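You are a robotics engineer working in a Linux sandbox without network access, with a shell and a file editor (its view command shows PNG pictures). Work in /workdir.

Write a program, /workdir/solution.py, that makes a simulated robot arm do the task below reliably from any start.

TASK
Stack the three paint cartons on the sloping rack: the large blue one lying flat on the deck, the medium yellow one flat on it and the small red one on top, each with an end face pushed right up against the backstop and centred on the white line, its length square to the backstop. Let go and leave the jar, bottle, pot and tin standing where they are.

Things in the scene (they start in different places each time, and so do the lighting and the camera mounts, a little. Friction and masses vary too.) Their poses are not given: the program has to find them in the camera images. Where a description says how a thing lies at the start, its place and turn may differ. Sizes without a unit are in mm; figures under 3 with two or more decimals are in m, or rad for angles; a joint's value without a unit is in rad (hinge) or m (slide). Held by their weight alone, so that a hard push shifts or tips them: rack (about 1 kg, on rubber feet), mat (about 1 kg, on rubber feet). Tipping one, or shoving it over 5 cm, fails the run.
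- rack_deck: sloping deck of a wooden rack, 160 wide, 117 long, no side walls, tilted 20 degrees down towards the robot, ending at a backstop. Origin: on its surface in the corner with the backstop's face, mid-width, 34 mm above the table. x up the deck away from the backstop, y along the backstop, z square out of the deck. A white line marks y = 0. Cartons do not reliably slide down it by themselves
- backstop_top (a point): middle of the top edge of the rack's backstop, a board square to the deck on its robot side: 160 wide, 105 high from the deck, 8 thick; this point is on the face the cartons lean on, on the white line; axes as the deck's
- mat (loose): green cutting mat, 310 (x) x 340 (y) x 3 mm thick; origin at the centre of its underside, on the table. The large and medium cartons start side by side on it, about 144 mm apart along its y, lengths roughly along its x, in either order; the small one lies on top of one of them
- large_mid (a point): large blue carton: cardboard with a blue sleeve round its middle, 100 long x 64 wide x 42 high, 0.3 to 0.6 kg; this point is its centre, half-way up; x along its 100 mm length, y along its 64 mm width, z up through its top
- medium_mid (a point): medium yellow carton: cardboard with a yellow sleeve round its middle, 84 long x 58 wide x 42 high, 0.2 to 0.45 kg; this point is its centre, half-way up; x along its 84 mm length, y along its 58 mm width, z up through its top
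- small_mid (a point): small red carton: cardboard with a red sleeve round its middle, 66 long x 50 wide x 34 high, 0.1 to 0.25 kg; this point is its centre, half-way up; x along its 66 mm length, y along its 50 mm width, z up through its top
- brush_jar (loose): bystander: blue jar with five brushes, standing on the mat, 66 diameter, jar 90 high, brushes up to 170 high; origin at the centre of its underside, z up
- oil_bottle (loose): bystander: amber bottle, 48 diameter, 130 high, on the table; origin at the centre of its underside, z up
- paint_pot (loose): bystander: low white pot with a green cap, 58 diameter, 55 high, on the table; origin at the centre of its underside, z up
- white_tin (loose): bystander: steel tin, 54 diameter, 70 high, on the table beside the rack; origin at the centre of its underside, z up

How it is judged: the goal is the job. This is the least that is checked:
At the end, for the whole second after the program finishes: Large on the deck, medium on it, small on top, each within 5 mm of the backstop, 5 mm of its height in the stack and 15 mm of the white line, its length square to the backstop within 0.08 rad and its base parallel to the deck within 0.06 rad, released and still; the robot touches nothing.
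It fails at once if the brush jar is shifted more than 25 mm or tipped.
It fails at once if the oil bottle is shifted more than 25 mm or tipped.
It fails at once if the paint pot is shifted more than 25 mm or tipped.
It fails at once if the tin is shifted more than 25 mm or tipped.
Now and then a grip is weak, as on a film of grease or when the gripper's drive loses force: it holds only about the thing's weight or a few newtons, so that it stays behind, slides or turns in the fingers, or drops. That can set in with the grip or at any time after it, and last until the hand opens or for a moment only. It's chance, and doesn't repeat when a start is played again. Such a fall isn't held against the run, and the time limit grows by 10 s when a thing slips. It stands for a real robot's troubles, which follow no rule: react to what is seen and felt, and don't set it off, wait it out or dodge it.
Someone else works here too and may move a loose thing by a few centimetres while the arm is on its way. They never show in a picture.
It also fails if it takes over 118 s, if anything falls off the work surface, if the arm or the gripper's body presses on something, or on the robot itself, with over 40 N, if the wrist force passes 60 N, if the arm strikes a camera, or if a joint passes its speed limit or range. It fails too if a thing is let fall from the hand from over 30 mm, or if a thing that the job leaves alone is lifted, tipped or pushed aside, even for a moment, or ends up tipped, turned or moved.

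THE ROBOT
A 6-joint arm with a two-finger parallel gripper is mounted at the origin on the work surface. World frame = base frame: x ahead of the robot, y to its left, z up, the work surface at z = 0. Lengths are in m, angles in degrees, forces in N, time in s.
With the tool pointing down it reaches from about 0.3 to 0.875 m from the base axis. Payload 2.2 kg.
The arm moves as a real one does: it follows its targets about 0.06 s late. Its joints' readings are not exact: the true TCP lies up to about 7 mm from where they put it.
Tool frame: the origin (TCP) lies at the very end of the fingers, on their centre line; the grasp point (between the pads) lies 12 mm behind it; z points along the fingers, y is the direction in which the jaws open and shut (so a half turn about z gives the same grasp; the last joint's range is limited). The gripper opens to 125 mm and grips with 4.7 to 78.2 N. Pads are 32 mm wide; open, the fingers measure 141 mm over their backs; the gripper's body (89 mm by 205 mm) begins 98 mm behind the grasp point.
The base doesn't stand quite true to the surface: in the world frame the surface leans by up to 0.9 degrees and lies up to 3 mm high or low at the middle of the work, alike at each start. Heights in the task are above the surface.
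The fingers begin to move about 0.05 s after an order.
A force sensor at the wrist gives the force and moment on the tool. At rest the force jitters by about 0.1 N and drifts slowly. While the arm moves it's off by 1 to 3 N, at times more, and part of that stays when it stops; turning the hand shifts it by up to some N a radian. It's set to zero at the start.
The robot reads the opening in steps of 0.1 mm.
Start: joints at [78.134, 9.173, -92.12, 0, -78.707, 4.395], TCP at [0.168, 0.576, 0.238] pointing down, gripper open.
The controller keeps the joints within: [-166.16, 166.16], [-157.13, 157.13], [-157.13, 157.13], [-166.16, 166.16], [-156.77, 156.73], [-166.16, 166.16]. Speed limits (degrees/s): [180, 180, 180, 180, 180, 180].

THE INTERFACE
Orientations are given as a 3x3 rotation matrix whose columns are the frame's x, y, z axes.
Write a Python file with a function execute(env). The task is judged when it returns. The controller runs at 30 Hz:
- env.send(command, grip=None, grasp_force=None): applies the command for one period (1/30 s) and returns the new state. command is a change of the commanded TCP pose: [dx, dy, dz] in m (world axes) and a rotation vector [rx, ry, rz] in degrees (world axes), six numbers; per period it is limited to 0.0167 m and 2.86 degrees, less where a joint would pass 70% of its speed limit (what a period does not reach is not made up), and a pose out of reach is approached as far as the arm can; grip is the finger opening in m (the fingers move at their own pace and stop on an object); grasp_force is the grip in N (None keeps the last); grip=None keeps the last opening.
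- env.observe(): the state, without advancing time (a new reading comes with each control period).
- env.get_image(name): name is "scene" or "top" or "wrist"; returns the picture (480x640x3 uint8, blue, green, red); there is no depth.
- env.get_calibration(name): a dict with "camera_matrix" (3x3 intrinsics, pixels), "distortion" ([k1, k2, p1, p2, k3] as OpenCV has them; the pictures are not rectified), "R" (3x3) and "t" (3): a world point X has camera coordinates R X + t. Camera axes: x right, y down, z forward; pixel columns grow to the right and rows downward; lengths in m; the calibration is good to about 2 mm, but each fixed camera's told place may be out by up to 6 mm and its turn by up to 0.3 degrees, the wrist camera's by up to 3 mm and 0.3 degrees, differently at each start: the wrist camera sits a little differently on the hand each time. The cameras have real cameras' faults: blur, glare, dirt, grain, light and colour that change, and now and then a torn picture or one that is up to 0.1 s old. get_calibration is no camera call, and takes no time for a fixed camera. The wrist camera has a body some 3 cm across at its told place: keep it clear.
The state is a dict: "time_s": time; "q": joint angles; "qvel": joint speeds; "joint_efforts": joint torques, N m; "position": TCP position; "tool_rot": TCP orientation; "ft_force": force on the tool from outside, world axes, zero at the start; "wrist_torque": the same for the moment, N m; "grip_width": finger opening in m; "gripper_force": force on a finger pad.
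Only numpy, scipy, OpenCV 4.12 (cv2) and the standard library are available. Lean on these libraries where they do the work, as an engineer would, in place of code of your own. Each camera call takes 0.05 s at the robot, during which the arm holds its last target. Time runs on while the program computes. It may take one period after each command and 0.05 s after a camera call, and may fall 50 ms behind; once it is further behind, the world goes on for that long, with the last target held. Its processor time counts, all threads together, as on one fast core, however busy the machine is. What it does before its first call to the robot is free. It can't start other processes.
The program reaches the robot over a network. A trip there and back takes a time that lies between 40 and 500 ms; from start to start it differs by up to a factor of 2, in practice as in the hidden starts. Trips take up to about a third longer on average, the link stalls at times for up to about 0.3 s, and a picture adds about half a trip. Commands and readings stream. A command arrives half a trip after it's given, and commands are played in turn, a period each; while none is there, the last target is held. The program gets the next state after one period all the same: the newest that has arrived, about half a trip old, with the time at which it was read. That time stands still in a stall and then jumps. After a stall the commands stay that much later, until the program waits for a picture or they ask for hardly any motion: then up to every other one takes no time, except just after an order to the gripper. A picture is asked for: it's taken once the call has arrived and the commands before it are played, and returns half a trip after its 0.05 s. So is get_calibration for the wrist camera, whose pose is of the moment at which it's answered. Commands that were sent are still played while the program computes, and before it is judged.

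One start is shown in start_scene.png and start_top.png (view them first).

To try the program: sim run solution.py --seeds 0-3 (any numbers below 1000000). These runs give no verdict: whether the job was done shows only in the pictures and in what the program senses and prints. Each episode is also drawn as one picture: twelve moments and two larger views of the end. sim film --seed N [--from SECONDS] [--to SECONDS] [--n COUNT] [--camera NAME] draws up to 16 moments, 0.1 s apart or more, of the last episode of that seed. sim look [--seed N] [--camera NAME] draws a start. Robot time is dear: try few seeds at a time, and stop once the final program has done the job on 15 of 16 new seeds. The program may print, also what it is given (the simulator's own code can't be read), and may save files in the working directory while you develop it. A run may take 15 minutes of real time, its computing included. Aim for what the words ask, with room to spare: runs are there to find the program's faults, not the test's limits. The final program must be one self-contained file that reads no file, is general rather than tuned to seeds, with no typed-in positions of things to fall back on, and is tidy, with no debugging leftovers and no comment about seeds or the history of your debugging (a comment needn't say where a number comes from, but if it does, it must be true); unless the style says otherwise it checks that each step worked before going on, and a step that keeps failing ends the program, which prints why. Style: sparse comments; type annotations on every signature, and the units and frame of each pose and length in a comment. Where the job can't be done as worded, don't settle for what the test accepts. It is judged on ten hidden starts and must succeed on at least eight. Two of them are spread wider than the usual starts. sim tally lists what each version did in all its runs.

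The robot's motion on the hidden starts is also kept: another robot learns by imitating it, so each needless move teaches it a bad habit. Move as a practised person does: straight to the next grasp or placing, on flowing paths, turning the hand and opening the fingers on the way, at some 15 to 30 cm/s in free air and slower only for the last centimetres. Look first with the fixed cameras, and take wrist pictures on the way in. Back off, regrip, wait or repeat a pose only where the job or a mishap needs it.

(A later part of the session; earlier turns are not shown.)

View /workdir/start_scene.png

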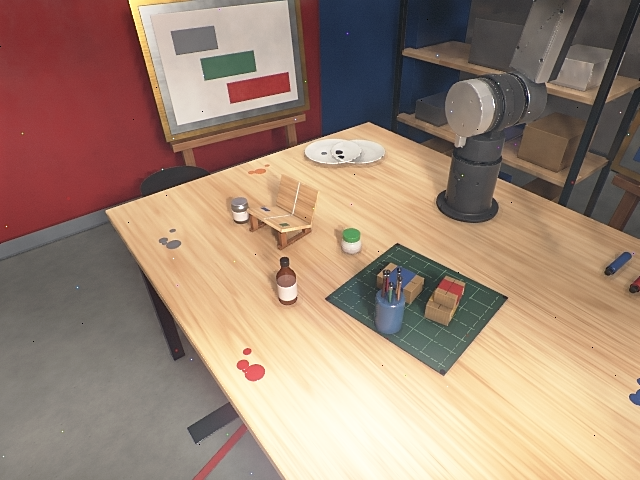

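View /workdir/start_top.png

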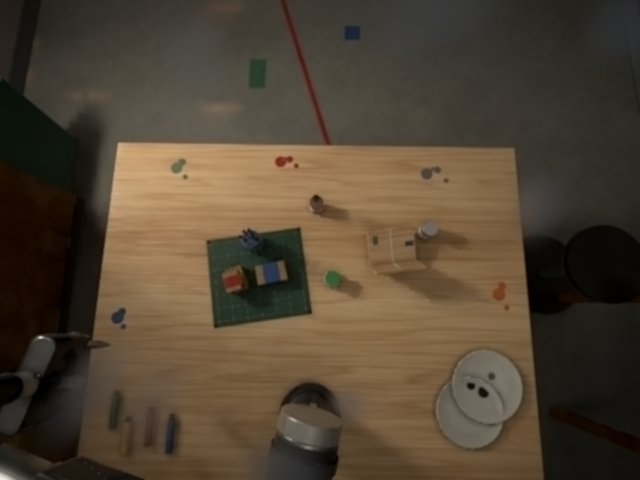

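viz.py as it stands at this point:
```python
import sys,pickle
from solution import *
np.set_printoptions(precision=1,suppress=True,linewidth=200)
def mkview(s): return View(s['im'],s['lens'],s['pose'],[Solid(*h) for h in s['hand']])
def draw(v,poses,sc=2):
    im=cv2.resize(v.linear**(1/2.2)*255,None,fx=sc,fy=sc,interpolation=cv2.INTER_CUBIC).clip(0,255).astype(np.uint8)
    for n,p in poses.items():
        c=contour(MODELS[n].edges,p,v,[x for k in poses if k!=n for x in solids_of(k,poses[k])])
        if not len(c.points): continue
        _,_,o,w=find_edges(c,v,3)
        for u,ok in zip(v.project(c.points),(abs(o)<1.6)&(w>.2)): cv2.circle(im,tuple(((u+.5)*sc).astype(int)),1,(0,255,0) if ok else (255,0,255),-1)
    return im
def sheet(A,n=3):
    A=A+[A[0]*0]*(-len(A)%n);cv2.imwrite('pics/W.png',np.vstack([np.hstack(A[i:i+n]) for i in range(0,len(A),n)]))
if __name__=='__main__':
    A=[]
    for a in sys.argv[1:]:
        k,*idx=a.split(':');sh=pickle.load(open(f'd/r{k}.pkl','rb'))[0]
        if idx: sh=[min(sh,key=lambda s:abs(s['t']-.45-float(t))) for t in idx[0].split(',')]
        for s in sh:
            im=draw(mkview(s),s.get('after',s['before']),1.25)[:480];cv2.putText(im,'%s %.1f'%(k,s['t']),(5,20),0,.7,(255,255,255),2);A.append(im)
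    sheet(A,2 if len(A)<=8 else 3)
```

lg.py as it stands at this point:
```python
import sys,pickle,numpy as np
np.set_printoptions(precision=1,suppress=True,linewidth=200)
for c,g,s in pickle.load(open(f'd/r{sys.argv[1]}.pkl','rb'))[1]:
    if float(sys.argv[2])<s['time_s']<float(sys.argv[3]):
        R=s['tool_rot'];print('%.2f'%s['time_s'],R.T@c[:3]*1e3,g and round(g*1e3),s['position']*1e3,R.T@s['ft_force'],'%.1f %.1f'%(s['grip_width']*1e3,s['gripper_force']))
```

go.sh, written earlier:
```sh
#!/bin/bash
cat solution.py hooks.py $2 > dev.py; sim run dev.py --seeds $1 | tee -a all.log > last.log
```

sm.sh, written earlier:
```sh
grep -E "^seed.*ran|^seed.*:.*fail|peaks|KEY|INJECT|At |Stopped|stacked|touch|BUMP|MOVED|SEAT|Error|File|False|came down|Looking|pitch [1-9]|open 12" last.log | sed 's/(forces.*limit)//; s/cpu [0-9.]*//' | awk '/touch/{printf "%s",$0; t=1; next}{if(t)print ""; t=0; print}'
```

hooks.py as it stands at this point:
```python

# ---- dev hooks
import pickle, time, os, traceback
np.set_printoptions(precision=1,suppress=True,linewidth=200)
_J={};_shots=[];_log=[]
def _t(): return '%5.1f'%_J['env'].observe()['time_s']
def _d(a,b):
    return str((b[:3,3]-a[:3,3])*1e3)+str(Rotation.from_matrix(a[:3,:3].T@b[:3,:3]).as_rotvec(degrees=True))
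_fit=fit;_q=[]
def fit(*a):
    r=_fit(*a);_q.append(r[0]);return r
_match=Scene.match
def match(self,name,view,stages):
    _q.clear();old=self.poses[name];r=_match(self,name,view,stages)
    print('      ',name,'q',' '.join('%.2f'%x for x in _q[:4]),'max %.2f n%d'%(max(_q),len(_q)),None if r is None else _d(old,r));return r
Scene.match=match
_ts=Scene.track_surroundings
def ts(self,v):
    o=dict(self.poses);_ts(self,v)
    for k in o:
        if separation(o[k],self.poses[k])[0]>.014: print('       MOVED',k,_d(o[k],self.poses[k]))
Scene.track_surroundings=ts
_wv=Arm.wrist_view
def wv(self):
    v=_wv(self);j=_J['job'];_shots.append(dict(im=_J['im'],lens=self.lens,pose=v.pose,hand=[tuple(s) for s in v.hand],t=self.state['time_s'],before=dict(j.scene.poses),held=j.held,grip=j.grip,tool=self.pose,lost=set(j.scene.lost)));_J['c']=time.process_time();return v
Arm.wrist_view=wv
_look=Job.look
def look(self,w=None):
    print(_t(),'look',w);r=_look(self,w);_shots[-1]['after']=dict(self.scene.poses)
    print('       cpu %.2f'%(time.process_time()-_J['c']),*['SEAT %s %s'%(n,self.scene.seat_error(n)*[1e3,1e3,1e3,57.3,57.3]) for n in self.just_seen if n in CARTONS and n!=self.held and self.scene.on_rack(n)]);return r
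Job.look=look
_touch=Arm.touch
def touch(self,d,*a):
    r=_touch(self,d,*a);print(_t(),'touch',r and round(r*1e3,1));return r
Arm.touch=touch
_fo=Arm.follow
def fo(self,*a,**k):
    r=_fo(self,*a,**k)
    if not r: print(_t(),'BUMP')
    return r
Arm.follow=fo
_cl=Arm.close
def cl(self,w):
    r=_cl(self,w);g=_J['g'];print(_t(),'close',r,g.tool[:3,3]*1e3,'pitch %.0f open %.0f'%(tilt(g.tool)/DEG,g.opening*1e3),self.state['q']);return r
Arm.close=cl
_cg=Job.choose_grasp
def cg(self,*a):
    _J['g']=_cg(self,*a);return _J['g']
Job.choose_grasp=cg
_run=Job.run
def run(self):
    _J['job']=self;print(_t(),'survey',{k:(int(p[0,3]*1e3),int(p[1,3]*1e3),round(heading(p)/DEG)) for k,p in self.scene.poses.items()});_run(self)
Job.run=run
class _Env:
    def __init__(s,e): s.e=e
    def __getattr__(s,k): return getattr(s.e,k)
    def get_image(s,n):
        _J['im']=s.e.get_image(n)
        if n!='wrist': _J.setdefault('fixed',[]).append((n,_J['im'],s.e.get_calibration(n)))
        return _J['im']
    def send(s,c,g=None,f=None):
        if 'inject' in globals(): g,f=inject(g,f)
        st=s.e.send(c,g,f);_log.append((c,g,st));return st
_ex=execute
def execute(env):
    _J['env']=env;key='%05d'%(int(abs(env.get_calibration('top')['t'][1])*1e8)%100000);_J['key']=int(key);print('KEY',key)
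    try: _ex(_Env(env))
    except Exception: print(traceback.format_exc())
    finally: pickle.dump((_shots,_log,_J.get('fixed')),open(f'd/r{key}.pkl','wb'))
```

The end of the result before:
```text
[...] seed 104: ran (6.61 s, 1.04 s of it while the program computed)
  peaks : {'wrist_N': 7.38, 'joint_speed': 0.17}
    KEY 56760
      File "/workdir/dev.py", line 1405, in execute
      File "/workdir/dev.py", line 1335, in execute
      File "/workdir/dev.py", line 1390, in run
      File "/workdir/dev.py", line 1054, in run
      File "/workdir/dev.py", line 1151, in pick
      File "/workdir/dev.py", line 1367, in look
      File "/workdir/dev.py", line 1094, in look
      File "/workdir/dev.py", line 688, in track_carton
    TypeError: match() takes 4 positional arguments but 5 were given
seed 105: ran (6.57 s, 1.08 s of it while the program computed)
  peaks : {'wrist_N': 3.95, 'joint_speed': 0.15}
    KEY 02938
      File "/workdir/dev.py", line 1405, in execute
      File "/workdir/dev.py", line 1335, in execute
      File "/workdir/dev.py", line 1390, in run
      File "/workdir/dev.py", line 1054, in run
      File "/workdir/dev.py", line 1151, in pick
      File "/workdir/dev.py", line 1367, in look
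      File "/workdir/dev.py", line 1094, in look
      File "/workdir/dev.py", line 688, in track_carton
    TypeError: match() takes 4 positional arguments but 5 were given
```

```bash
cd /workdir; sed -i 's/def match(self,name,view,stages):/def match(self,name,*a):/; s/r=_match(self,name,view,stages)/r=_match(self,name,*a)/' hooks.py; ./go.sh 100-105 inj.py; sh sm.sh
```

```text
seed 100: ran (116.6 s, 12.36 s of it while the program computed)
  peaks : {'wrist_N': 16.02, 'joint_speed': 0.7}
    KEY 74554
     10.4 touch 2.8     20.9 touch 6.8     21.4 touch 0.4
            SEAT large [-0.6 -0.9 -0.1  0.   0.1]
           MOVED bottle [12.  8.  0.][0. 0. 0.]
            SEAT large [ 0.1 -0.4  2.9  0.2  0.1]
     30.6 INJECT medium 0.05761579920618807 [ 578.4 -127.8  145.6]
    At 31.4 s the carton slipped out of the fingers.
     39.5 close True [ 0. -3. -0.] pitch 90 open 124 [ -0.9  22.7 -99.7  -0.9 -57.2 -69.1]
     43.0 touch -2.1
     48.3 close True [1.5 0.  2.6] pitch 150 open 98 [  33.2  -10.  -148.9  -49.2  -32.5   94.2]
     52.9 touch 2.7
     58.2 close True [ 2.1  0.  -2.1] pitch 45 open 98 [  54.5   -0.8 -148.5  -71.3  -46.7  133.3]
     62.6 touch 2.1
            SEAT large [0.1 0.2 3.4 0.4 0.2]
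     72.6 touch 7.5     73.1 touch -0.5
            SEAT medium [-1.3  0.  -1.1  0.4  0. ]
            SEAT medium [-1.6 -0.7 -0.7  1.   0.1]
     85.4 touch 7.4     85.7 touch -0.6
    At 90.6 s the small carton does not lie as it should.
            SEAT medium [15.6  0.2 -7.9 -0.1  0. ] SEAT small [-19.2   0.6   2.4  -0.1  10.5]
     99.5 touch 0.4
            SEAT medium [-1.8 -0.4 -1.7  0.6  0.1]
            SEAT medium [-1.7 -1.  -1.1  1.   0.1]
    111.8 touch 7.9    112.2 touch -1.1
            SEAT small [-1.   0.   2.1  0.6  2. ]
    The three cartons are stacked.
seed 101: ran (87.72 s, 3.21 s of it while the program computed)
  peaks : {'wrist_N': 13.24, 'joint_speed': 0.7}
    KEY 48504
     14.3 touch 4.2     15.4 touch 5.3     24.7 touch 7.3
            SEAT large [-0.3 -1.   0.7  0.2  0.1]
     34.5 touch 5.2     36.9 touch 10.4
           MOVED tin [-12.  12.   0.][0. 0. 0.]
            SEAT medium [ 2.5  2.  -1.2 -0.8  0. ]
     44.7 INJECT small 0.11836672272626311 [412.5 138.7 190.4]
    At 45.5 s the carton slipped out of the fingers.
     50.7 close True [ 0. -0. -1.] pitch 180 open 90 [  20.5    2.7 -124.6    0.1  -53.1    2.7]
     55.1 touch 7.2
     59.0 close True [ 0.5 -0.  -0.9] pitch 150 open 90 [  14.4   21.5 -109.3   -1.6  -79.2   -2.8]
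     64.4 touch 8.8
     69.5 close True [ 0.7 -0.   0.7] pitch 45 open 90 [ -0.8  36.4 -94.4 -14.2 -91.3 -15.8]
     74.4 touch 6.5
            SEAT medium [ 2.   1.9 -1.1 -0.8  0.1]
     84.0 touch 5.0     84.4 touch -0.3
            SEAT small [-0.5  0.5  1.7  0.1  0.1]
    The three cartons are stacked.
  peaks : {'wrist_N': 62.79, 'joint_speed': 0.35}
    KEY 55341
     13.0 touch 6.6     14.6 touch 6.3     23.7 touch 5.8
            SEAT large [ 0.7  0.1  1.1 -0.5  0.1]
     30.5 INJECT medium 0.04365496511042276 [ 469.5 -137.8  141.8]
seed 103: ran (62.83 s, 13.83 s of it while the program computed)
  peaks : {'wrist_N': 19.21, 'joint_speed': 0.46}
    KEY 13855
     12.0 touch 3.3     23.0 touch 8.6     25.2 touch 9.4
     34.1 INJECT medium 0.1345146077521162 [590.2  80.5 154.5]
    At 35.0 s the carton slipped out of the fingers.
    At 40.9 s there is no room to grasp the medium carton.
    At 43.6 s there is no room to grasp the medium carton.
            SEAT medium [ 49.1  -8.  -54.9 -87.9  78.5]
            SEAT medium [ 51.7  -2.1 -52.3 -85.9  78.9]
     51.5 close False [ 0.  -2.9 -0.8] pitch 75 open 102 [  28.8    9.9 -116.1  -18.1  -33.    28. ]
    At 52.0 s the fingers did not close on the medium carton.
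            SEAT medium [ 47.1   4.6 -69.5 -85.7  82.3]
    At 53.3 s there is no room to grasp the medium carton.
            SEAT large [ 0.3 -1.9  0.2 -0.7  0. ]
    At 58.6 s there is no room to grasp the medium carton.
    At 59.1 s there is no room to grasp the medium carton.
    At 59.8 s there is no room to grasp the medium carton.
    At 60.5 s there is no room to grasp the medium carton.
    At 61.1 s there is no room to grasp the medium carton.
    Stopped: too many steps failed, the last because there is no room to grasp the medium carton.
seed 104: ran (63.59 s, 2.79 s of it while the program computed)
  peaks : {'wrist_N': 28.09, 'joint_speed': 0.4}
    KEY 56760
     11.0 touch 3.6
     16.4 INJECT large 0.2417423268626502 [553.5  59.8 107.3]
    At 17.8 s the carton slipped out of the fingers.
     28.2 touch 7.6     29.7 touch 5.8
            SEAT large [-0.2 -1.4  0.5 -0.3  0.1]
     40.4 touch 6.2     40.9 touch -0.7
            SEAT medium [-1.2 -0.9 -3.8  0.1  0. ]
    At 48.2 s the carton slipped out of the fingers.
           MOVED tin [ -4. -44.   0.][0. 0. 0.]
            SEAT medium [-0.2 -1.6 -0.2  0.6  0.1]
     59.6 touch 7.2     60.0 touch -1.2
           MOVED tin [ 4. 44.  0.][0. 0. 0.]
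            SEAT small [-0.5 -0.5  1.9 -0.1  0. ]
    The three cartons are stacked.
seed 105: ran (64.68 s, 2.67 s of it while the program computed)
  peaks : {'wrist_N': 21.94, 'joint_speed': 0.45}
    KEY 02938
           MOVED jar [-8. 12.  0.][0. 0. 0.]
      9.0 INJECT large 0.2107274432506267 [ 594.7 -101.5  107.3]
    At 10.1 s the carton slipped out of the fingers.
     13.5 BUMP
    At 13.5 s the fingers met something on the way to the large carton.
     22.3 touch 7.7     23.9 touch 5.3     33.3 touch 3.7
            SEAT large [ 0.1  0.7  1.7 -0.1  0.1]
     42.0 BUMP
    At 42.0 s the medium carton met something over the rack.
            SEAT large [ 0.4  1.2  2.8 -0.1  0.2]
     47.3 touch 9.0     49.1 touch 7.1
            SEAT medium [ 2.3 -6.8 -4.5  2.8  0. ]
     60.8 touch 6.2     61.3 touch -0.0
            SEAT small [-1.3  2.7  0.1  0.5  0. ]
    The three cartons are stacked.
```

```bash
cd /workdir; grep -E "^seed" last.log; python3 viz.py 74554:32,46,90.3 48504:46.2,57 13855:36,49,58 02938:11,42.5 56760:59,61; python3 lg.py 55341 30.6 33;  python3 lg.py 56760 39.0 41.0; sed -n '/KEY 02938/,/ 23.9/p' last.log
```

View /workdir/pics/W.png

```text
seed 100: ran (116.6 s, 12.36 s of it while the program computed)
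seed 101: ran (87.72 s, 3.21 s of it while the program computed)
seed 102: stopped at 31.08 s: the force at the wrist passed 60 N (31.08 s, 1.74 s of it while the program computed)
seed 103: ran (62.83 s, 13.83 s of it while the program computed)
seed 104: ran (63.59 s, 2.79 s of it while the program computed)
seed 105: ran (64.68 s, 2.67 s of it while the program computed)
seed 100 drawn, picture: /workdir/pics/film_67_100.png
seed 101 drawn, picture: /workdir/pics/film_67_101.png
seed 102 drawn, picture: /workdir/pics/film_67_102.png
seed 103 drawn, picture: /workdir/pics/film_67_103.png
seed 104 drawn, picture: /workdir/pics/film_67_104.png
seed 105 drawn, picture: /workdir/pics/film_67_105.png
30.62 [-1.2  6.4  1.6] 62 [479.6 -81.3 151. ] [-1.5 -1.3  2.4] 57.8 26.0
30.65 [-1.3  5.3  1.8] 62 [478.5 -87.7 149.9] [-1.1 -0.4  2. ] 57.8 26.0
30.70 [-1.4  4.   2.1] 62 [ 476.  -101.2  147.1] [ 0.3 -0.   2.8] 57.8 26.0
30.73 [-1.5  2.8  2.3] 62 [ 473.7 -110.3  144.8] [-0.6 -0.9  3.6] 57.8 26.0
30.77 [-1.5  1.7  2.4] 62 [ 471.  -121.4  142.1] [-1.4 -0.1  3.6] 57.8 26.0
30.81 [-1.5  0.9  2.4] 0.0 [ 469.3 -130.2  140.4] [-1.4 -0.2  3.6] 57.8 26.0
30.84 [-1.5  0.4  2.3] 0.0 [ 468.2 -139.   139. ] [-1.6  0.8  1.4] 58.8 0.0
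30.88 [-1.4  0.1  2.1] 0.0 [ 467.7 -147.5  138.2] [-0.2  1.4  0.2] 60.4 0.0
30.91 [-1.2  0.   1.9] 0.0 [ 467.2 -155.4  137.1] [ 0.5  2.  -0.2] 61.3 0.0
30.94 [-1.1 -0.   1.6] 0.0 [ 466.4 -161.7  135.6] [ 0.7 -2.6  0.1] 61.6 0.0
30.98 [-1.   0.   1.4] 0.0 [ 465.7 -165.7  133.6] [  1.4 -10.  -24.2] 61.9 16.2
39.03 [-0.2 -0.  -0. ] 0.0 [ 502.3 -171.3  106.5] [-1.   0.1  2.7] 57.8 26.0
39.07 [-0.2 -0.  -0. ] 0.0 [ 502.2 -171.2  106.5] [-0.9  0.2  2.7] 57.8 26.0
39.10 [-0.2 -0.  -0. ] 0.0 [ 502.1 -171.2  106.5] [-0.9 -0.   2.8] 57.8 26.0
39.13 [-0.2 -0.  -0. ] 0.0 [ 501.9 -171.1  106.5] [-1.   0.1  2.6] 57.8 26.0
39.17 [-0.2 -0.  -0. ] 0.0 [ 501.8 -171.1  106.5] [-1.   0.2  2.7] 57.8 26.0
39.20 [-0.2 -0.  -0. ] 0.0 [ 501.6 -171.1  106.5] [-1.   0.2  2.7] 57.8 26.0
39.23 [-0.2 -0.  -0. ] 0.0 [ 501.5 -171.1  106.5] [-1.   0.2  2.9] 57.8 26.0
39.26 [-0.2 -0.  -0. ] 0.0 [ 501.4 -171.   106.4] [-1.   0.1  2.8] 57.8 26.0
39.29 [-0.2 -0.  -0. ] 0.0 [ 501.2 -171.   106.4] [-1.   0.2  2.7] 57.8 26.0
39.33 [-0.2 -0.  -0. ] 0.0 [ 501.  -170.9  106.3] [-1.   0.1  2.8] 57.8 26.0
39.36 [-0.2 -0.  -0. ] 0.0 [ 500.8 -170.9  106.3] [-1.   0.2  2.8] 57.8 26.0
39.39 [-0.2 -0.  -0. ] 0.0 [ 500.6 -170.8  106.2] [-0.9  0.2  2.8] 57.8 26.0
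39.42 [-0.2 -0.  -0. ] 0.0 [ 500.4 -170.8  106.1] [-0.9  0.3  2.5] 57.8 26.0
39.47 [-0.2 -0.  -0. ] 0.0 [ 500.2 -170.7  106.1] [-1.   0.3  2.7] 57.8 26.0
39.50 [-0.2 -0.  -0. ] 0.0 [ 500.1 -170.6  106. ] [-1.   0.3  2.7] 57.8 26.0
39.53 [-0.2 -0.  -0. ] 0.0 [ 499.9 -170.5  105.9] [-0.9  0.3  2.8] 57.8 26.0
39.56 [-0.2 -0.  -0. ] 0.0 [ 499.7 -170.5  105.9] [-0.9  0.2  2.7] 57.8 26.0
39.56 [-0.2 -0.  -0. ] 0.0 [ 499.7 -170.5  105.9] [-0.9  0.2  2.7] 57.8 26.0
39.59 [-0.2 -0.  -0. ] 0.0 [ 499.6 -170.5  105.8] [-0.8  0.1  2.8] 57.8 26.0
39.62 [-0.2 -0.  -0. ] 0.0 [ 499.4 -170.4  105.7] [-0.7  0.1  2.8] 57.8 26.0
39.66 [-0.2 -0.  -0. ] 0.0 [ 499.2 -170.4  105.7] [-0.8  0.2  2.8] 57.8 26.0
39.70 [-0.2 -0.  -0. ] 0.0 [ 499.  -170.3  105.6] [-0.9  0.2  2.8] 57.8 26.0
39.73 [-0.2 -0.  -0. ] 0.0 [ 498.8 -170.3  105.5] [-0.8  0.1  2.6] 57.8 26.0
39.77 [-0.2 -0.  -0. ] 0.0 [ 498.6 -170.2  105.5] [-1.  -0.   2.8] 57.8 26.0
39.82 [-0.2 -0.  -0. ] 0.0 [ 498.3 -170.3  105.4] [-0.9  0.2  2.8] 57.8 26.0
39.85 [-0.2 -0.  -0. ] 0.0 [ 498.1 -170.3  105.3] [-1.   0.1  2.8] 57.8 26.0
39.88 [-0.2 -0.  -0. ] 0.0 [ 497.9 -170.3  105.2] [-0.9  0.1  2.9] 57.8 26.0
39.94 [-0.2 -0.  -0. ] 0.0 [ 497.5 -170.3  105.1] [-1.   0.2  2.8] 57.8 26.0
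39.98 [-0.2 -0.  -0. ] 0.0 [ 497.5 -170.3  105.1] [-0.9  0.1  2.8] 57.8 26.0
40.01 [-0.2 -0.  -0. ] 0.0 [ 497.4 -170.4  105.1] [-0.7  0.1  2.9] 57.8 26.0
40.03 [-0.2 -0.  -0. ] 0.0 [ 497.4 -170.4  105.1] [-0.7  0.2  2.8] 57.8 26.0
40.07 [-0.2 -0.  -0. ] 0.0 [ 497.4 -170.4  105.2] [-0.3  0.2  2.8] 57.8 26.0
40.10 [-0.2 -0.  -0. ] 0.0 [ 497.4 -170.4  105.2] [-0.1  0.3  3.1] 57.8 26.0
40.13 [-0.2 -0.  -0. ] 0.0 [ 497.4 -170.4  105.2] [0.3 0.2 3.2] 57.8 26.0
40.16 [-0.2 -0.  -0. ] 0.0 [ 497.4 -170.4  105.3] [0.4 0.2 3.3] 57.8 26.0
40.19 [-0.2 -0.  -0. ] 0.0 [ 497.3 -170.4  105.3] [0.8 0.3 3.4] 57.8 26.0
40.23 [-0.2 -0.  -0. ] 0.0 [ 497.3 -170.4  105.4] [1.1 0.3 3.5] 57.8 26.0
40.26 [-0.2 -0.  -0. ] 0.0 [ 497.3 -170.4  105.4] [1.5 0.2 3.5] 57.8 26.0
40.30 [1.7 0.  0. ] 0.0 [ 497.3 -170.4  105.5] [2.  0.1 3.8] 57.8 26.0
40.33 [1.7 0.  0. ] 0.0 [ 497.2 -170.4  105.5] [2.5 0.  3.9] 57.8 26.0
40.37 [1.7 0.  0. ] 0.0 [ 497.2 -170.4  105.5] [2.9 0.  4.1] 57.8 26.0
40.39 [-0.   0.   0.2] 0.0 [ 497.2 -170.5  105.6] [3.3 0.1 4.2] 57.8 26.0
40.39 [-0.   0.   0.2] 0.0 [ 497.2 -170.5  105.6] [3.3 0.1 4.2] 57.8 26.0
40.42 [-0.   0.   0.2] 0.0 [ 497.2 -170.4  105.6] [3.6 0.  4.1] 57.8 26.0
40.45 [-0.   0.   0.2] 0.0 [ 497.1 -170.4  105.6] [3.7 0.1 4.1] 57.8 26.0
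40.48 [-0.   0.   0.2] 0.0 [ 496.8 -170.4  105.5] [ 3.7 -0.1  3.4] 57.8 26.0
40.49 [-0.   0.   0.2] 0.0 [ 496.8 -170.4  105.5] [ 3.6 -0.1  3. ] 57.8 26.0
40.49 [-0.   0.   0.2] 0.0 [ 496.8 -170.4  105.5] [ 3.6 -0.1  3. ] 57.8 26.0
40.49 [-0.   0.   0.2] 0.0 [ 496.8 -170.4  105.5] [ 3.6 -0.1  3. ] 57.8 26.0
40.63 [0. 0. 0.] 0.0 [ 496.3 -170.3  105.5] [ 4.8 -0.5  2.7] 57.8 26.0
40.66 [-0.  -0.   0.2] 0.0 [ 496.3 -170.3  105.4] [ 4.7 -0.2  2.7] 57.8 26.0
40.69 [-0.  -0.   0.2] 0.0 [ 496.3 -170.3  105.4] [ 3.9 -0.2  1.2] 57.8 26.0
40.73 [-0.   0.   0.2] 0.0 [ 496.8 -170.4  105.4] [ 3.4 -0.5  1. ] 57.8 26.0
40.80 [ 0. -0. -1.] 0.0 [ 497.4 -170.8  104.8] [2.2 0.6 2.3] 57.8 26.0
40.83 [ 0. -0. -1.] 0.0 [ 497.4 -170.7  104.6] [1.9 0.8 2.2] 57.8 26.0
40.87 [ 0. -0. -1.] 0.0 [ 497.5 -170.7  104.5] [1.9 0.5 1.6] 57.8 26.0
40.89 [0. 0. 0.] 82 [ 497.5 -170.7  104.4] [2.2 0.4 1.6] 57.8 26.0
40.92 [0. 0. 0.] 82 [ 497.5 -170.7  104.3] [2.4 0.3 1.6] 57.8 26.0
40.96 [0. 0. 0.] 82 [ 497.6 -170.7  104.2] [2.3 0.2 1.4] 57.8 26.0
40.99 [0. 0. 0.] 82 [ 497.6 -170.7  104.1] [2.3 0.4 1.4] 57.8 26.0
40.99 [0. 0. 0.] 82 [ 497.6 -170.7  104.1] [2.3 0.4 1.4] 57.8 26.0
40.99 [0. 0. 0.] 82 [ 497.6 -170.7  104.1] [2.3 0.4 1.4] 57.8 26.0
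    KEY 02938
      2.1 survey {'mat': (535, 281, 25), 'small': (495, 341, 35), 'large': (595, 221, 30), 'medium': (514, 341, -62), 'jar': (625, 355, 0), 'rack': (454, -279, 0), 'pot': (490, 31, 0), 'bottle': (750, 165, 0), 'tin': (535, -409, 0)}
      4.7 look large
           small q 0.79 max 0.79 n1 [-3.6  4.2  0.7][-0.   0.   4.7]
           large q 0.91 max 0.91 n1 [-2.   3.1  1. ][0.  0.1 1.3]
           medium q 0.40 0.87 0.00 0.00 max 0.87 n4 [-28.5   0.6   0.5][  0.    0.  -93.6]
           MOVED jar [-8. 12.  0.][0. 0. 0.]
           cpu 0.21
      7.2 close True [ 0. -0. -8.] pitch 0 open 104 [ 24.8  25.6 -97.1   0.  -57.4  -6.5]
      9.0 INJECT large 0.2107274432506267 [ 594.7 -101.5  107.3]
      9.6 look rack
    At 10.1 s the carton slipped out of the fingers.
     10.9 look large
           large q 0.00 0.00 0.00 0.00 max 0.92 n12 [ -13.2 -361.5   -1.6][ -0.1  -0.3 -18.1]
           cpu 0.26
     13.5 BUMP
    At 13.5 s the fingers met something on the way to the large carton.
     14.6 look large
           large q 0.94 max 0.94 n1 [ 2.8 -0.4  2.1][-0.1  0.5 -0. ]
           cpu 0.07
     16.9 close True [ 0. -0. -8.] pitch 0 open 92 [  -8.7   21.5 -102.8   -0.3  -56.1  -21.7]
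     18.1 look rack
           large q 0.95 max 0.95 n1 [ 1.  -2.4 -0.4][0.  0.2 0.1]
           rack q 0.95 max 0.95 n1 [2.5 8.3 0.8][1.  0.  0.9]
           cpu 0.05
     22.3 touch 7.7
     23.9 touch 5.3
```

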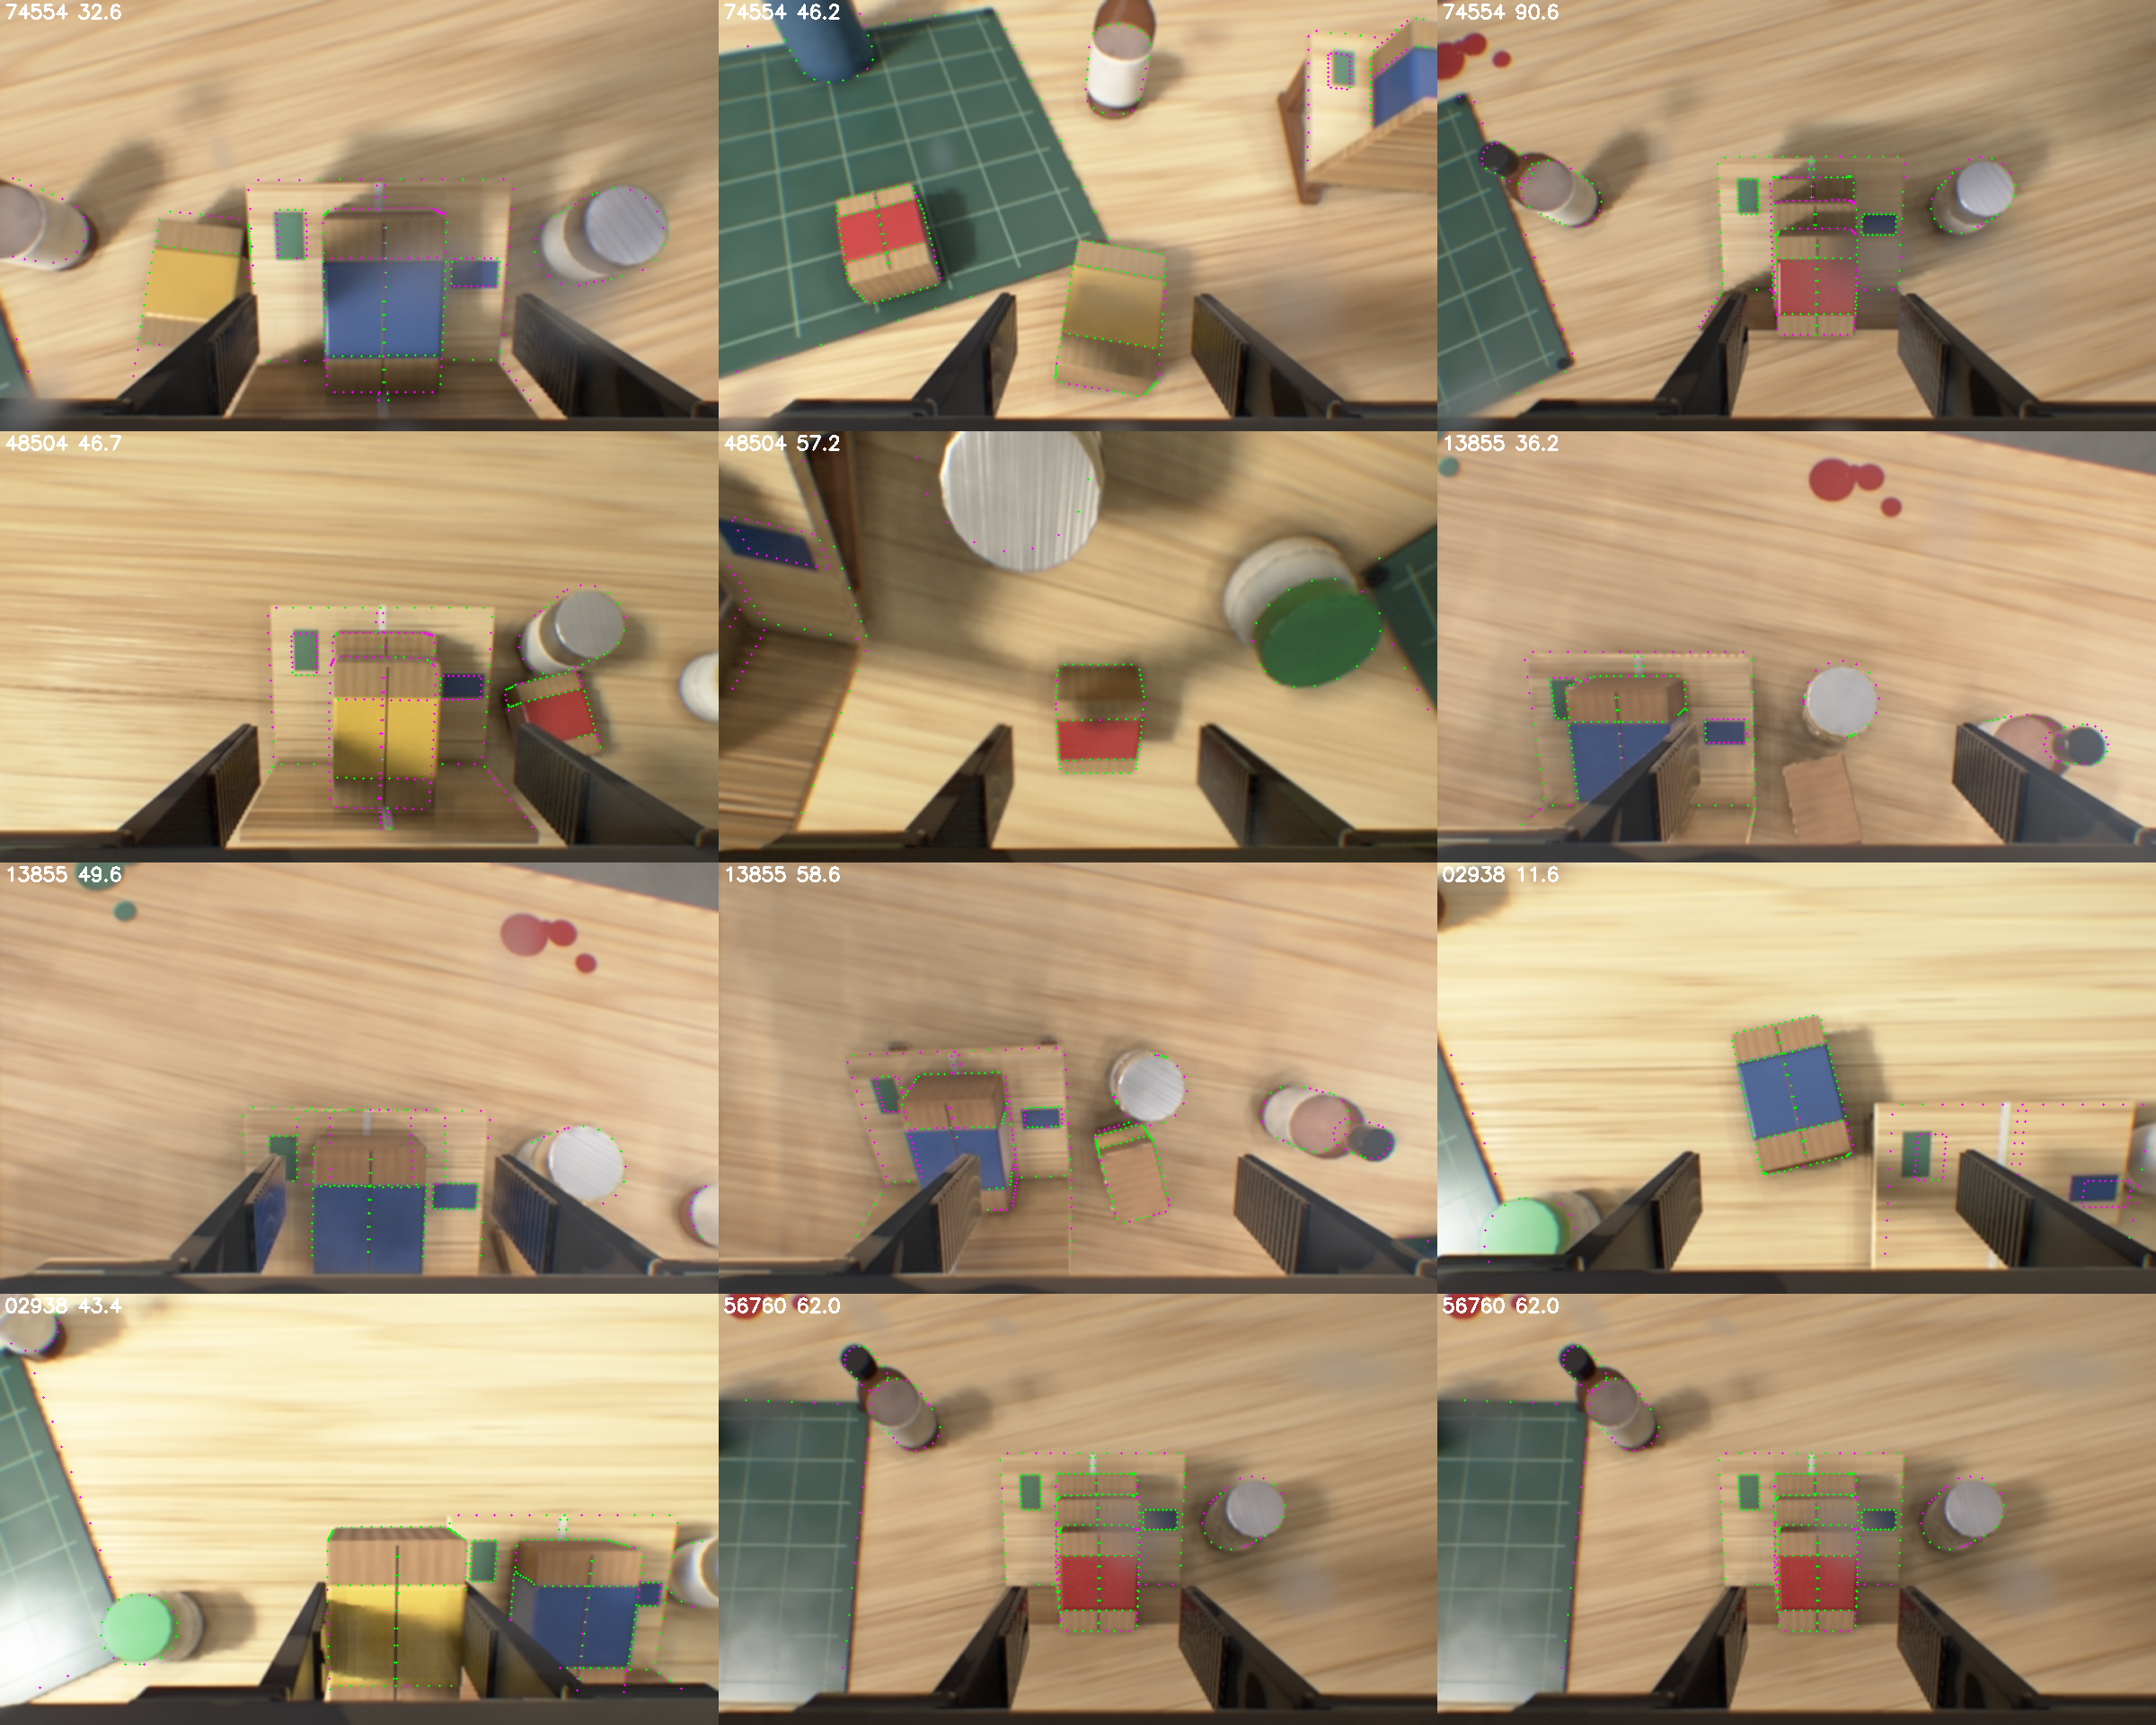

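```bash
cd /workdir; sed -n '/ 85.7 touch/,/ 99.5/p' last.log; sed -n '/KEY 02938/,$p' last.log | sed -n '/ 33.3 touch/,/ 49.1/p'; python3 lg.py 02938 40.3 41.6; cat > bs.py <<'E'
from viz import *
import glob
for fn in sorted(glob.glob('d/r*.pkl')):
  for s in pickle.load(open(fn,'rb'))[0]:
    if 'after' not in s: continue
    v=mkview(s);S=Scene(dict(s['after']))
    for n in BYSTANDERS:
        S.poses[n]=s['before'][n];sh=S.in_view(n,v)
        if sh>.4:
            (a,_),(b,p)=(search(MODELS[n],[S.poses[n]],[v],S.blockers(n),.004,k)[0] for k in(3,15))
            print(n,fn[3:8],'%.1f sh %.2f near %.2f far %.2f'%(s['t'],sh,a,b),'JUMP' if b>1.4*a else '')
E
python3 bs.py > bs.txt; grep JUMP bs.txt; for n in jar tin bottle pot; do echo $n $(grep ^$n bs.txt | awk '{print $7}' | sort -n | awk 'NR%4==1'); done
```

```text
     85.7 touch -0.6
     87.0 look small
           rack q 1.00 max 1.00 n1 [-0.8  1.5  0.1][ 0.  -0.   0.2]
           small q 0.34 0.42 0.43 0.34 max 0.43 n4 None
           rack q 1.00 max 1.00 n1 [ 0.4 -0.4  0.6][ 0. -0. -0.]
           small q 0.51 0.44 0.45 0.51 max 0.54 n40 None
           rack q 1.00 max 1.00 n1 [-0.1  0.1  0.2][ 0. -0. -0.]
           small q 0.52 0.43 0.52 0.41 max 0.56 n40 None
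           cpu 2.11
    At 90.6 s the small carton does not lie as it should.
     92.2 look small
           rack q 0.97 max 0.97 n1 [0.1 0.2 0.1][-0.  -0.  -0.1]
           small q 0.58 0.42 0.58 0.54 max 0.58 n40 [-17.9   5.7  -4.2][ 4.   9.7 -0.5]
           medium q 0.65 0.33 0.34 0.34 max 0.65 n4 [18.2 -4.1 -0.9][ 0.   0.  -1.1]
           cpu 2.43 SEAT medium [15.6  0.2 -7.9 -0.1  0. ] SEAT small [-19.2   0.6   2.4  -0.1  10.5]
     95.9 close True [12. -0. -4.] pitch 0 open 90 [ -15.9   -2.7 -116.4    5.   -56.1   -3.2]
     97.2 look None
           small q 0.64 0.28 0.39 0.20 max 0.64 n7 [-8.1  3.2 -1.1][ 0.   0.1 -0.1]
           cpu 0.18
     99.5 touch 0.4
     33.3 touch 3.7
     34.8 look medium
           medium q 0.85 max 0.85 n1 [ 1.8 -0.6 -0.4][-0.  -0.   0.2]
           small q 0.79 max 0.79 n1 [1.  0.2 0.7][-0.  0. -0.]
           cpu 0.07
     37.0 close True [ 0.  0. -8.] pitch 0 open 98 [  39.3   21.  -103.4    0.1  -55.7   15. ]
     39.6 look rack
           medium q 0.90 max 0.90 n1 [-0.5 -2.4 -0.2][ 0.1 -0.1  0.1]
           rack q 1.00 max 1.00 n1 [1.5 0.3 0.3][0.  0.  0.1]
           large q 0.82 max 0.82 n1 [-0.6  0.7  1.6][-0.   0.1 -0.1]
           cpu 0.09 SEAT large [ 0.1  0.7  1.7 -0.1  0.1]
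     42.0 BUMP
    At 42.0 s the medium carton met something over the rack.
     42.8 look rack
           medium q 0.91 max 0.91 n1 [-0.  -0.   0.1][ 0.1 -0.1 -0. ]
           rack q 0.95 max 0.95 n1 [-0.4 -1.2 -0. ][-0.   0.  -0.2]
           large q 0.81 max 0.81 n1 [-0.   0.4  1.1][-0.   0.1  0.1]
           cpu 0.09 SEAT large [ 0.4  1.2  2.8 -0.1  0.2]
     47.3 touch 9.0
     49.1 touch 7.1
40.38 [0. 0. 0.] 0.0 [ 493.7 -146.2  158.9] [-0.7  0.7  3.1] 57.8 26.0
40.42 [-0.   0.1  0. ] 0.0 [ 493.7 -146.2  158.9] [-0.8  0.7  3.2] 57.8 26.0
40.43 [-0.   0.3  0. ] 0.0 [ 493.8 -146.2  158.9] [-0.8  0.7  3.1] 57.8 26.0
40.47 [-0.1  0.8  0.1] 0.0 [ 493.8 -146.2  158.9] [-0.8  0.7  3.1] 57.8 26.0
40.50 [-0.1  1.6  0.2] 0.0 [ 493.8 -146.2  158.9] [-0.7  0.7  3.1] 57.8 26.0
40.56 [-0.2  2.6  0.3] 0.0 [ 493.8 -146.2  158.9] [-0.8  0.7  3.1] 57.8 26.0
40.59 [-0.3  3.8  0.4] 0.0 [ 493.8 -146.2  158.9] [-0.8  0.7  3.2] 57.8 26.0
40.62 [-0.4  5.1  0.5] 0.0 [ 493.9 -146.2  158.9] [-0.8  0.7  3.2] 57.8 26.0
40.64 [-0.6  6.3  0.7] 0.0 [ 493.9 -146.2  158.9] [-0.8  0.7  3.1] 57.8 26.0
40.67 [-0.6  7.3  0.8] 0.0 [ 493.9 -146.2  158.9] [-0.8  0.6  3. ] 57.8 26.0
40.71 [-0.7  8.1  0.9] 0.0 [ 493.9 -146.2  158.9] [-1.   0.7  3. ] 57.8 26.0
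40.76 [-0.8  8.6  0.9] 0.0 [ 494.1 -146.2  158.9] [-0.7 -0.1  2.9] 57.8 26.0
40.79 [-0.8  8.9  0.9] 0.0 [ 494.2 -146.6  158.8] [-0.7 -1.1  2.7] 57.8 26.0
40.83 [-0.8  8.9  0.9] 0.0 [ 494.3 -148.3  158.6] [-0.1 -1.7  2.6] 57.8 26.0
40.83 [-0.8  8.9  0.9] 0.0 [ 494.3 -148.9  158.6] [-0.2 -1.9  2.7] 57.8 26.0
40.83 [-0.8  8.8  1. ] 0.0 [ 494.3 -148.9  158.6] [-0.2 -1.9  2.7] 57.8 26.0
40.87 [-0.9  8.5  1. ] 0.0 [ 494.4 -152.2  158.2] [ 0.2 -2.2  2.6] 57.8 26.0
40.90 [-0.9  8.   1.1] 0.0 [ 494.3 -156.9  157.6] [-0.1 -0.4  2.8] 57.8 26.0
40.98 [-1.   7.2  1.3] 0.0 [ 494.1 -169.6  155.8] [-1.2 -2.5  3.2] 57.8 26.0
41.01 [-1.1  6.1  1.5] 0.0 [ 494.  -177.7  154.7] [-1.1 -1.3  2.6] 57.8 26.0
41.05 [-1.2  4.9  1.8] 0.0 [ 493.6 -189.3  153.1] [-1.4  5.6  2.3] 57.8 26.0
41.08 [-1.3  3.6  2.1] 0.0 [ 493.1 -195.2  152. ] [-1.7 12.2  3.6] 57.8 26.0
41.12 [-1.4  2.4  2.3] 0.0 [ 492.5 -194.4  151.5] [-1.9 -0.2  2.6] 57.8 26.0
41.15 [-1.5  1.5  2.4] 0.0 [ 493.  -194.   151.2] [ -0.2 -14.4   2.5] 57.8 26.0
41.18 [-1.5  0.7  2.4] 0.0 [ 493.7 -201.8  150.7] [ 1.1 -6.6  2.8] 57.8 26.0
41.22 [ 1.5 -0.7 -2.4] 0.0 [ 493.4 -213.6  149.7] [-0.9  3.4  3.8] 57.8 26.0
41.26 [ 1.5 -1.5 -2.4] 0.0 [ 492.8 -225.6  148.1] [-1.   0.8  3.1] 57.8 26.0
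41.29 [ 1.5 -2.4 -2.3] 0.0 [ 492.8 -234.   146.6] [ 0.2 -0.7  3.1] 57.8 26.0
41.33 [ 1.3 -3.6 -2.1] 0.0 [ 492.4 -242.7  144.9] [0.1 1.5 2.9] 57.8 26.0
41.35 [ 1.2 -4.9 -1.8] 0.0 [ 491.9 -248.9  143.5] [-0.8  2.3  2. ] 57.8 26.0
41.38 [ 1.1 -6.1 -1.6] 0.0 [ 491.4 -256.   141.5] [-0.6  2.2  2.5] 57.8 26.0
41.42 [ 1.  -7.2 -1.3] 0.0 [ 491.1 -261.6  139.3] [-0.5  2.3  2.4] 57.8 26.0
41.46 [ 0.9 -8.  -1.2] 0.0 [ 490.5 -266.9  136.3] [-0.6  2.6  2.6] 57.8 26.0
41.49 [ 0.8 -8.5 -1.1] 0.0 [ 489.9 -269.5  133.6] [-0.4  2.8  2.6] 57.8 26.0
41.52 [ 0.8 -8.8 -1. ] 0.0 [ 489.1 -270.6  130.7] [-1.4  2.3  3.5] 57.8 26.0
41.55 [ 0.7 -8.9 -1. ] 0.0 [ 488.4 -270.7  128.9] [-0.8  3.   5.2] 57.8 26.0
41.58 [ 0.7 -8.9 -0.9] 0.0 [ 487.4 -270.   127.7] [-2.5  2.5  6.4] 57.8 26.0
bottle 13855 19.1 sh 0.93 near 0.34 far 0.49 JUMP
tin 29150 13.0 sh 0.54 near 0.50 far 0.78 JUMP
tin 56760 55.7 sh 0.65 near 0.36 far 0.79 JUMP
tin 56760 62.0 sh 1.00 near 0.29 far 0.60 JUMP
tin 74237 49.5 sh 0.58 near 0.39 far 0.56 JUMP
tin 74554 81.7 sh 0.62 near 0.55 far 0.81 JUMP
jar 0.27 0.40 0.45 0.52 0.57 0.58 0.60 0.62 0.66 0.70 0.74
tin 0.29 0.47 0.55 0.57 0.61 0.61 0.63 0.68 0.69 0.74 0.78 0.85 0.88 0.89
bottle 0.30 0.39 0.50 0.52 0.54 0.55 0.57 0.60 0.63 0.68 0.69 0.70 0.72 0.72 0.75 0.77
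pot 0.72 0.84 0.91 0.96 0.97 0.97 0.98
```

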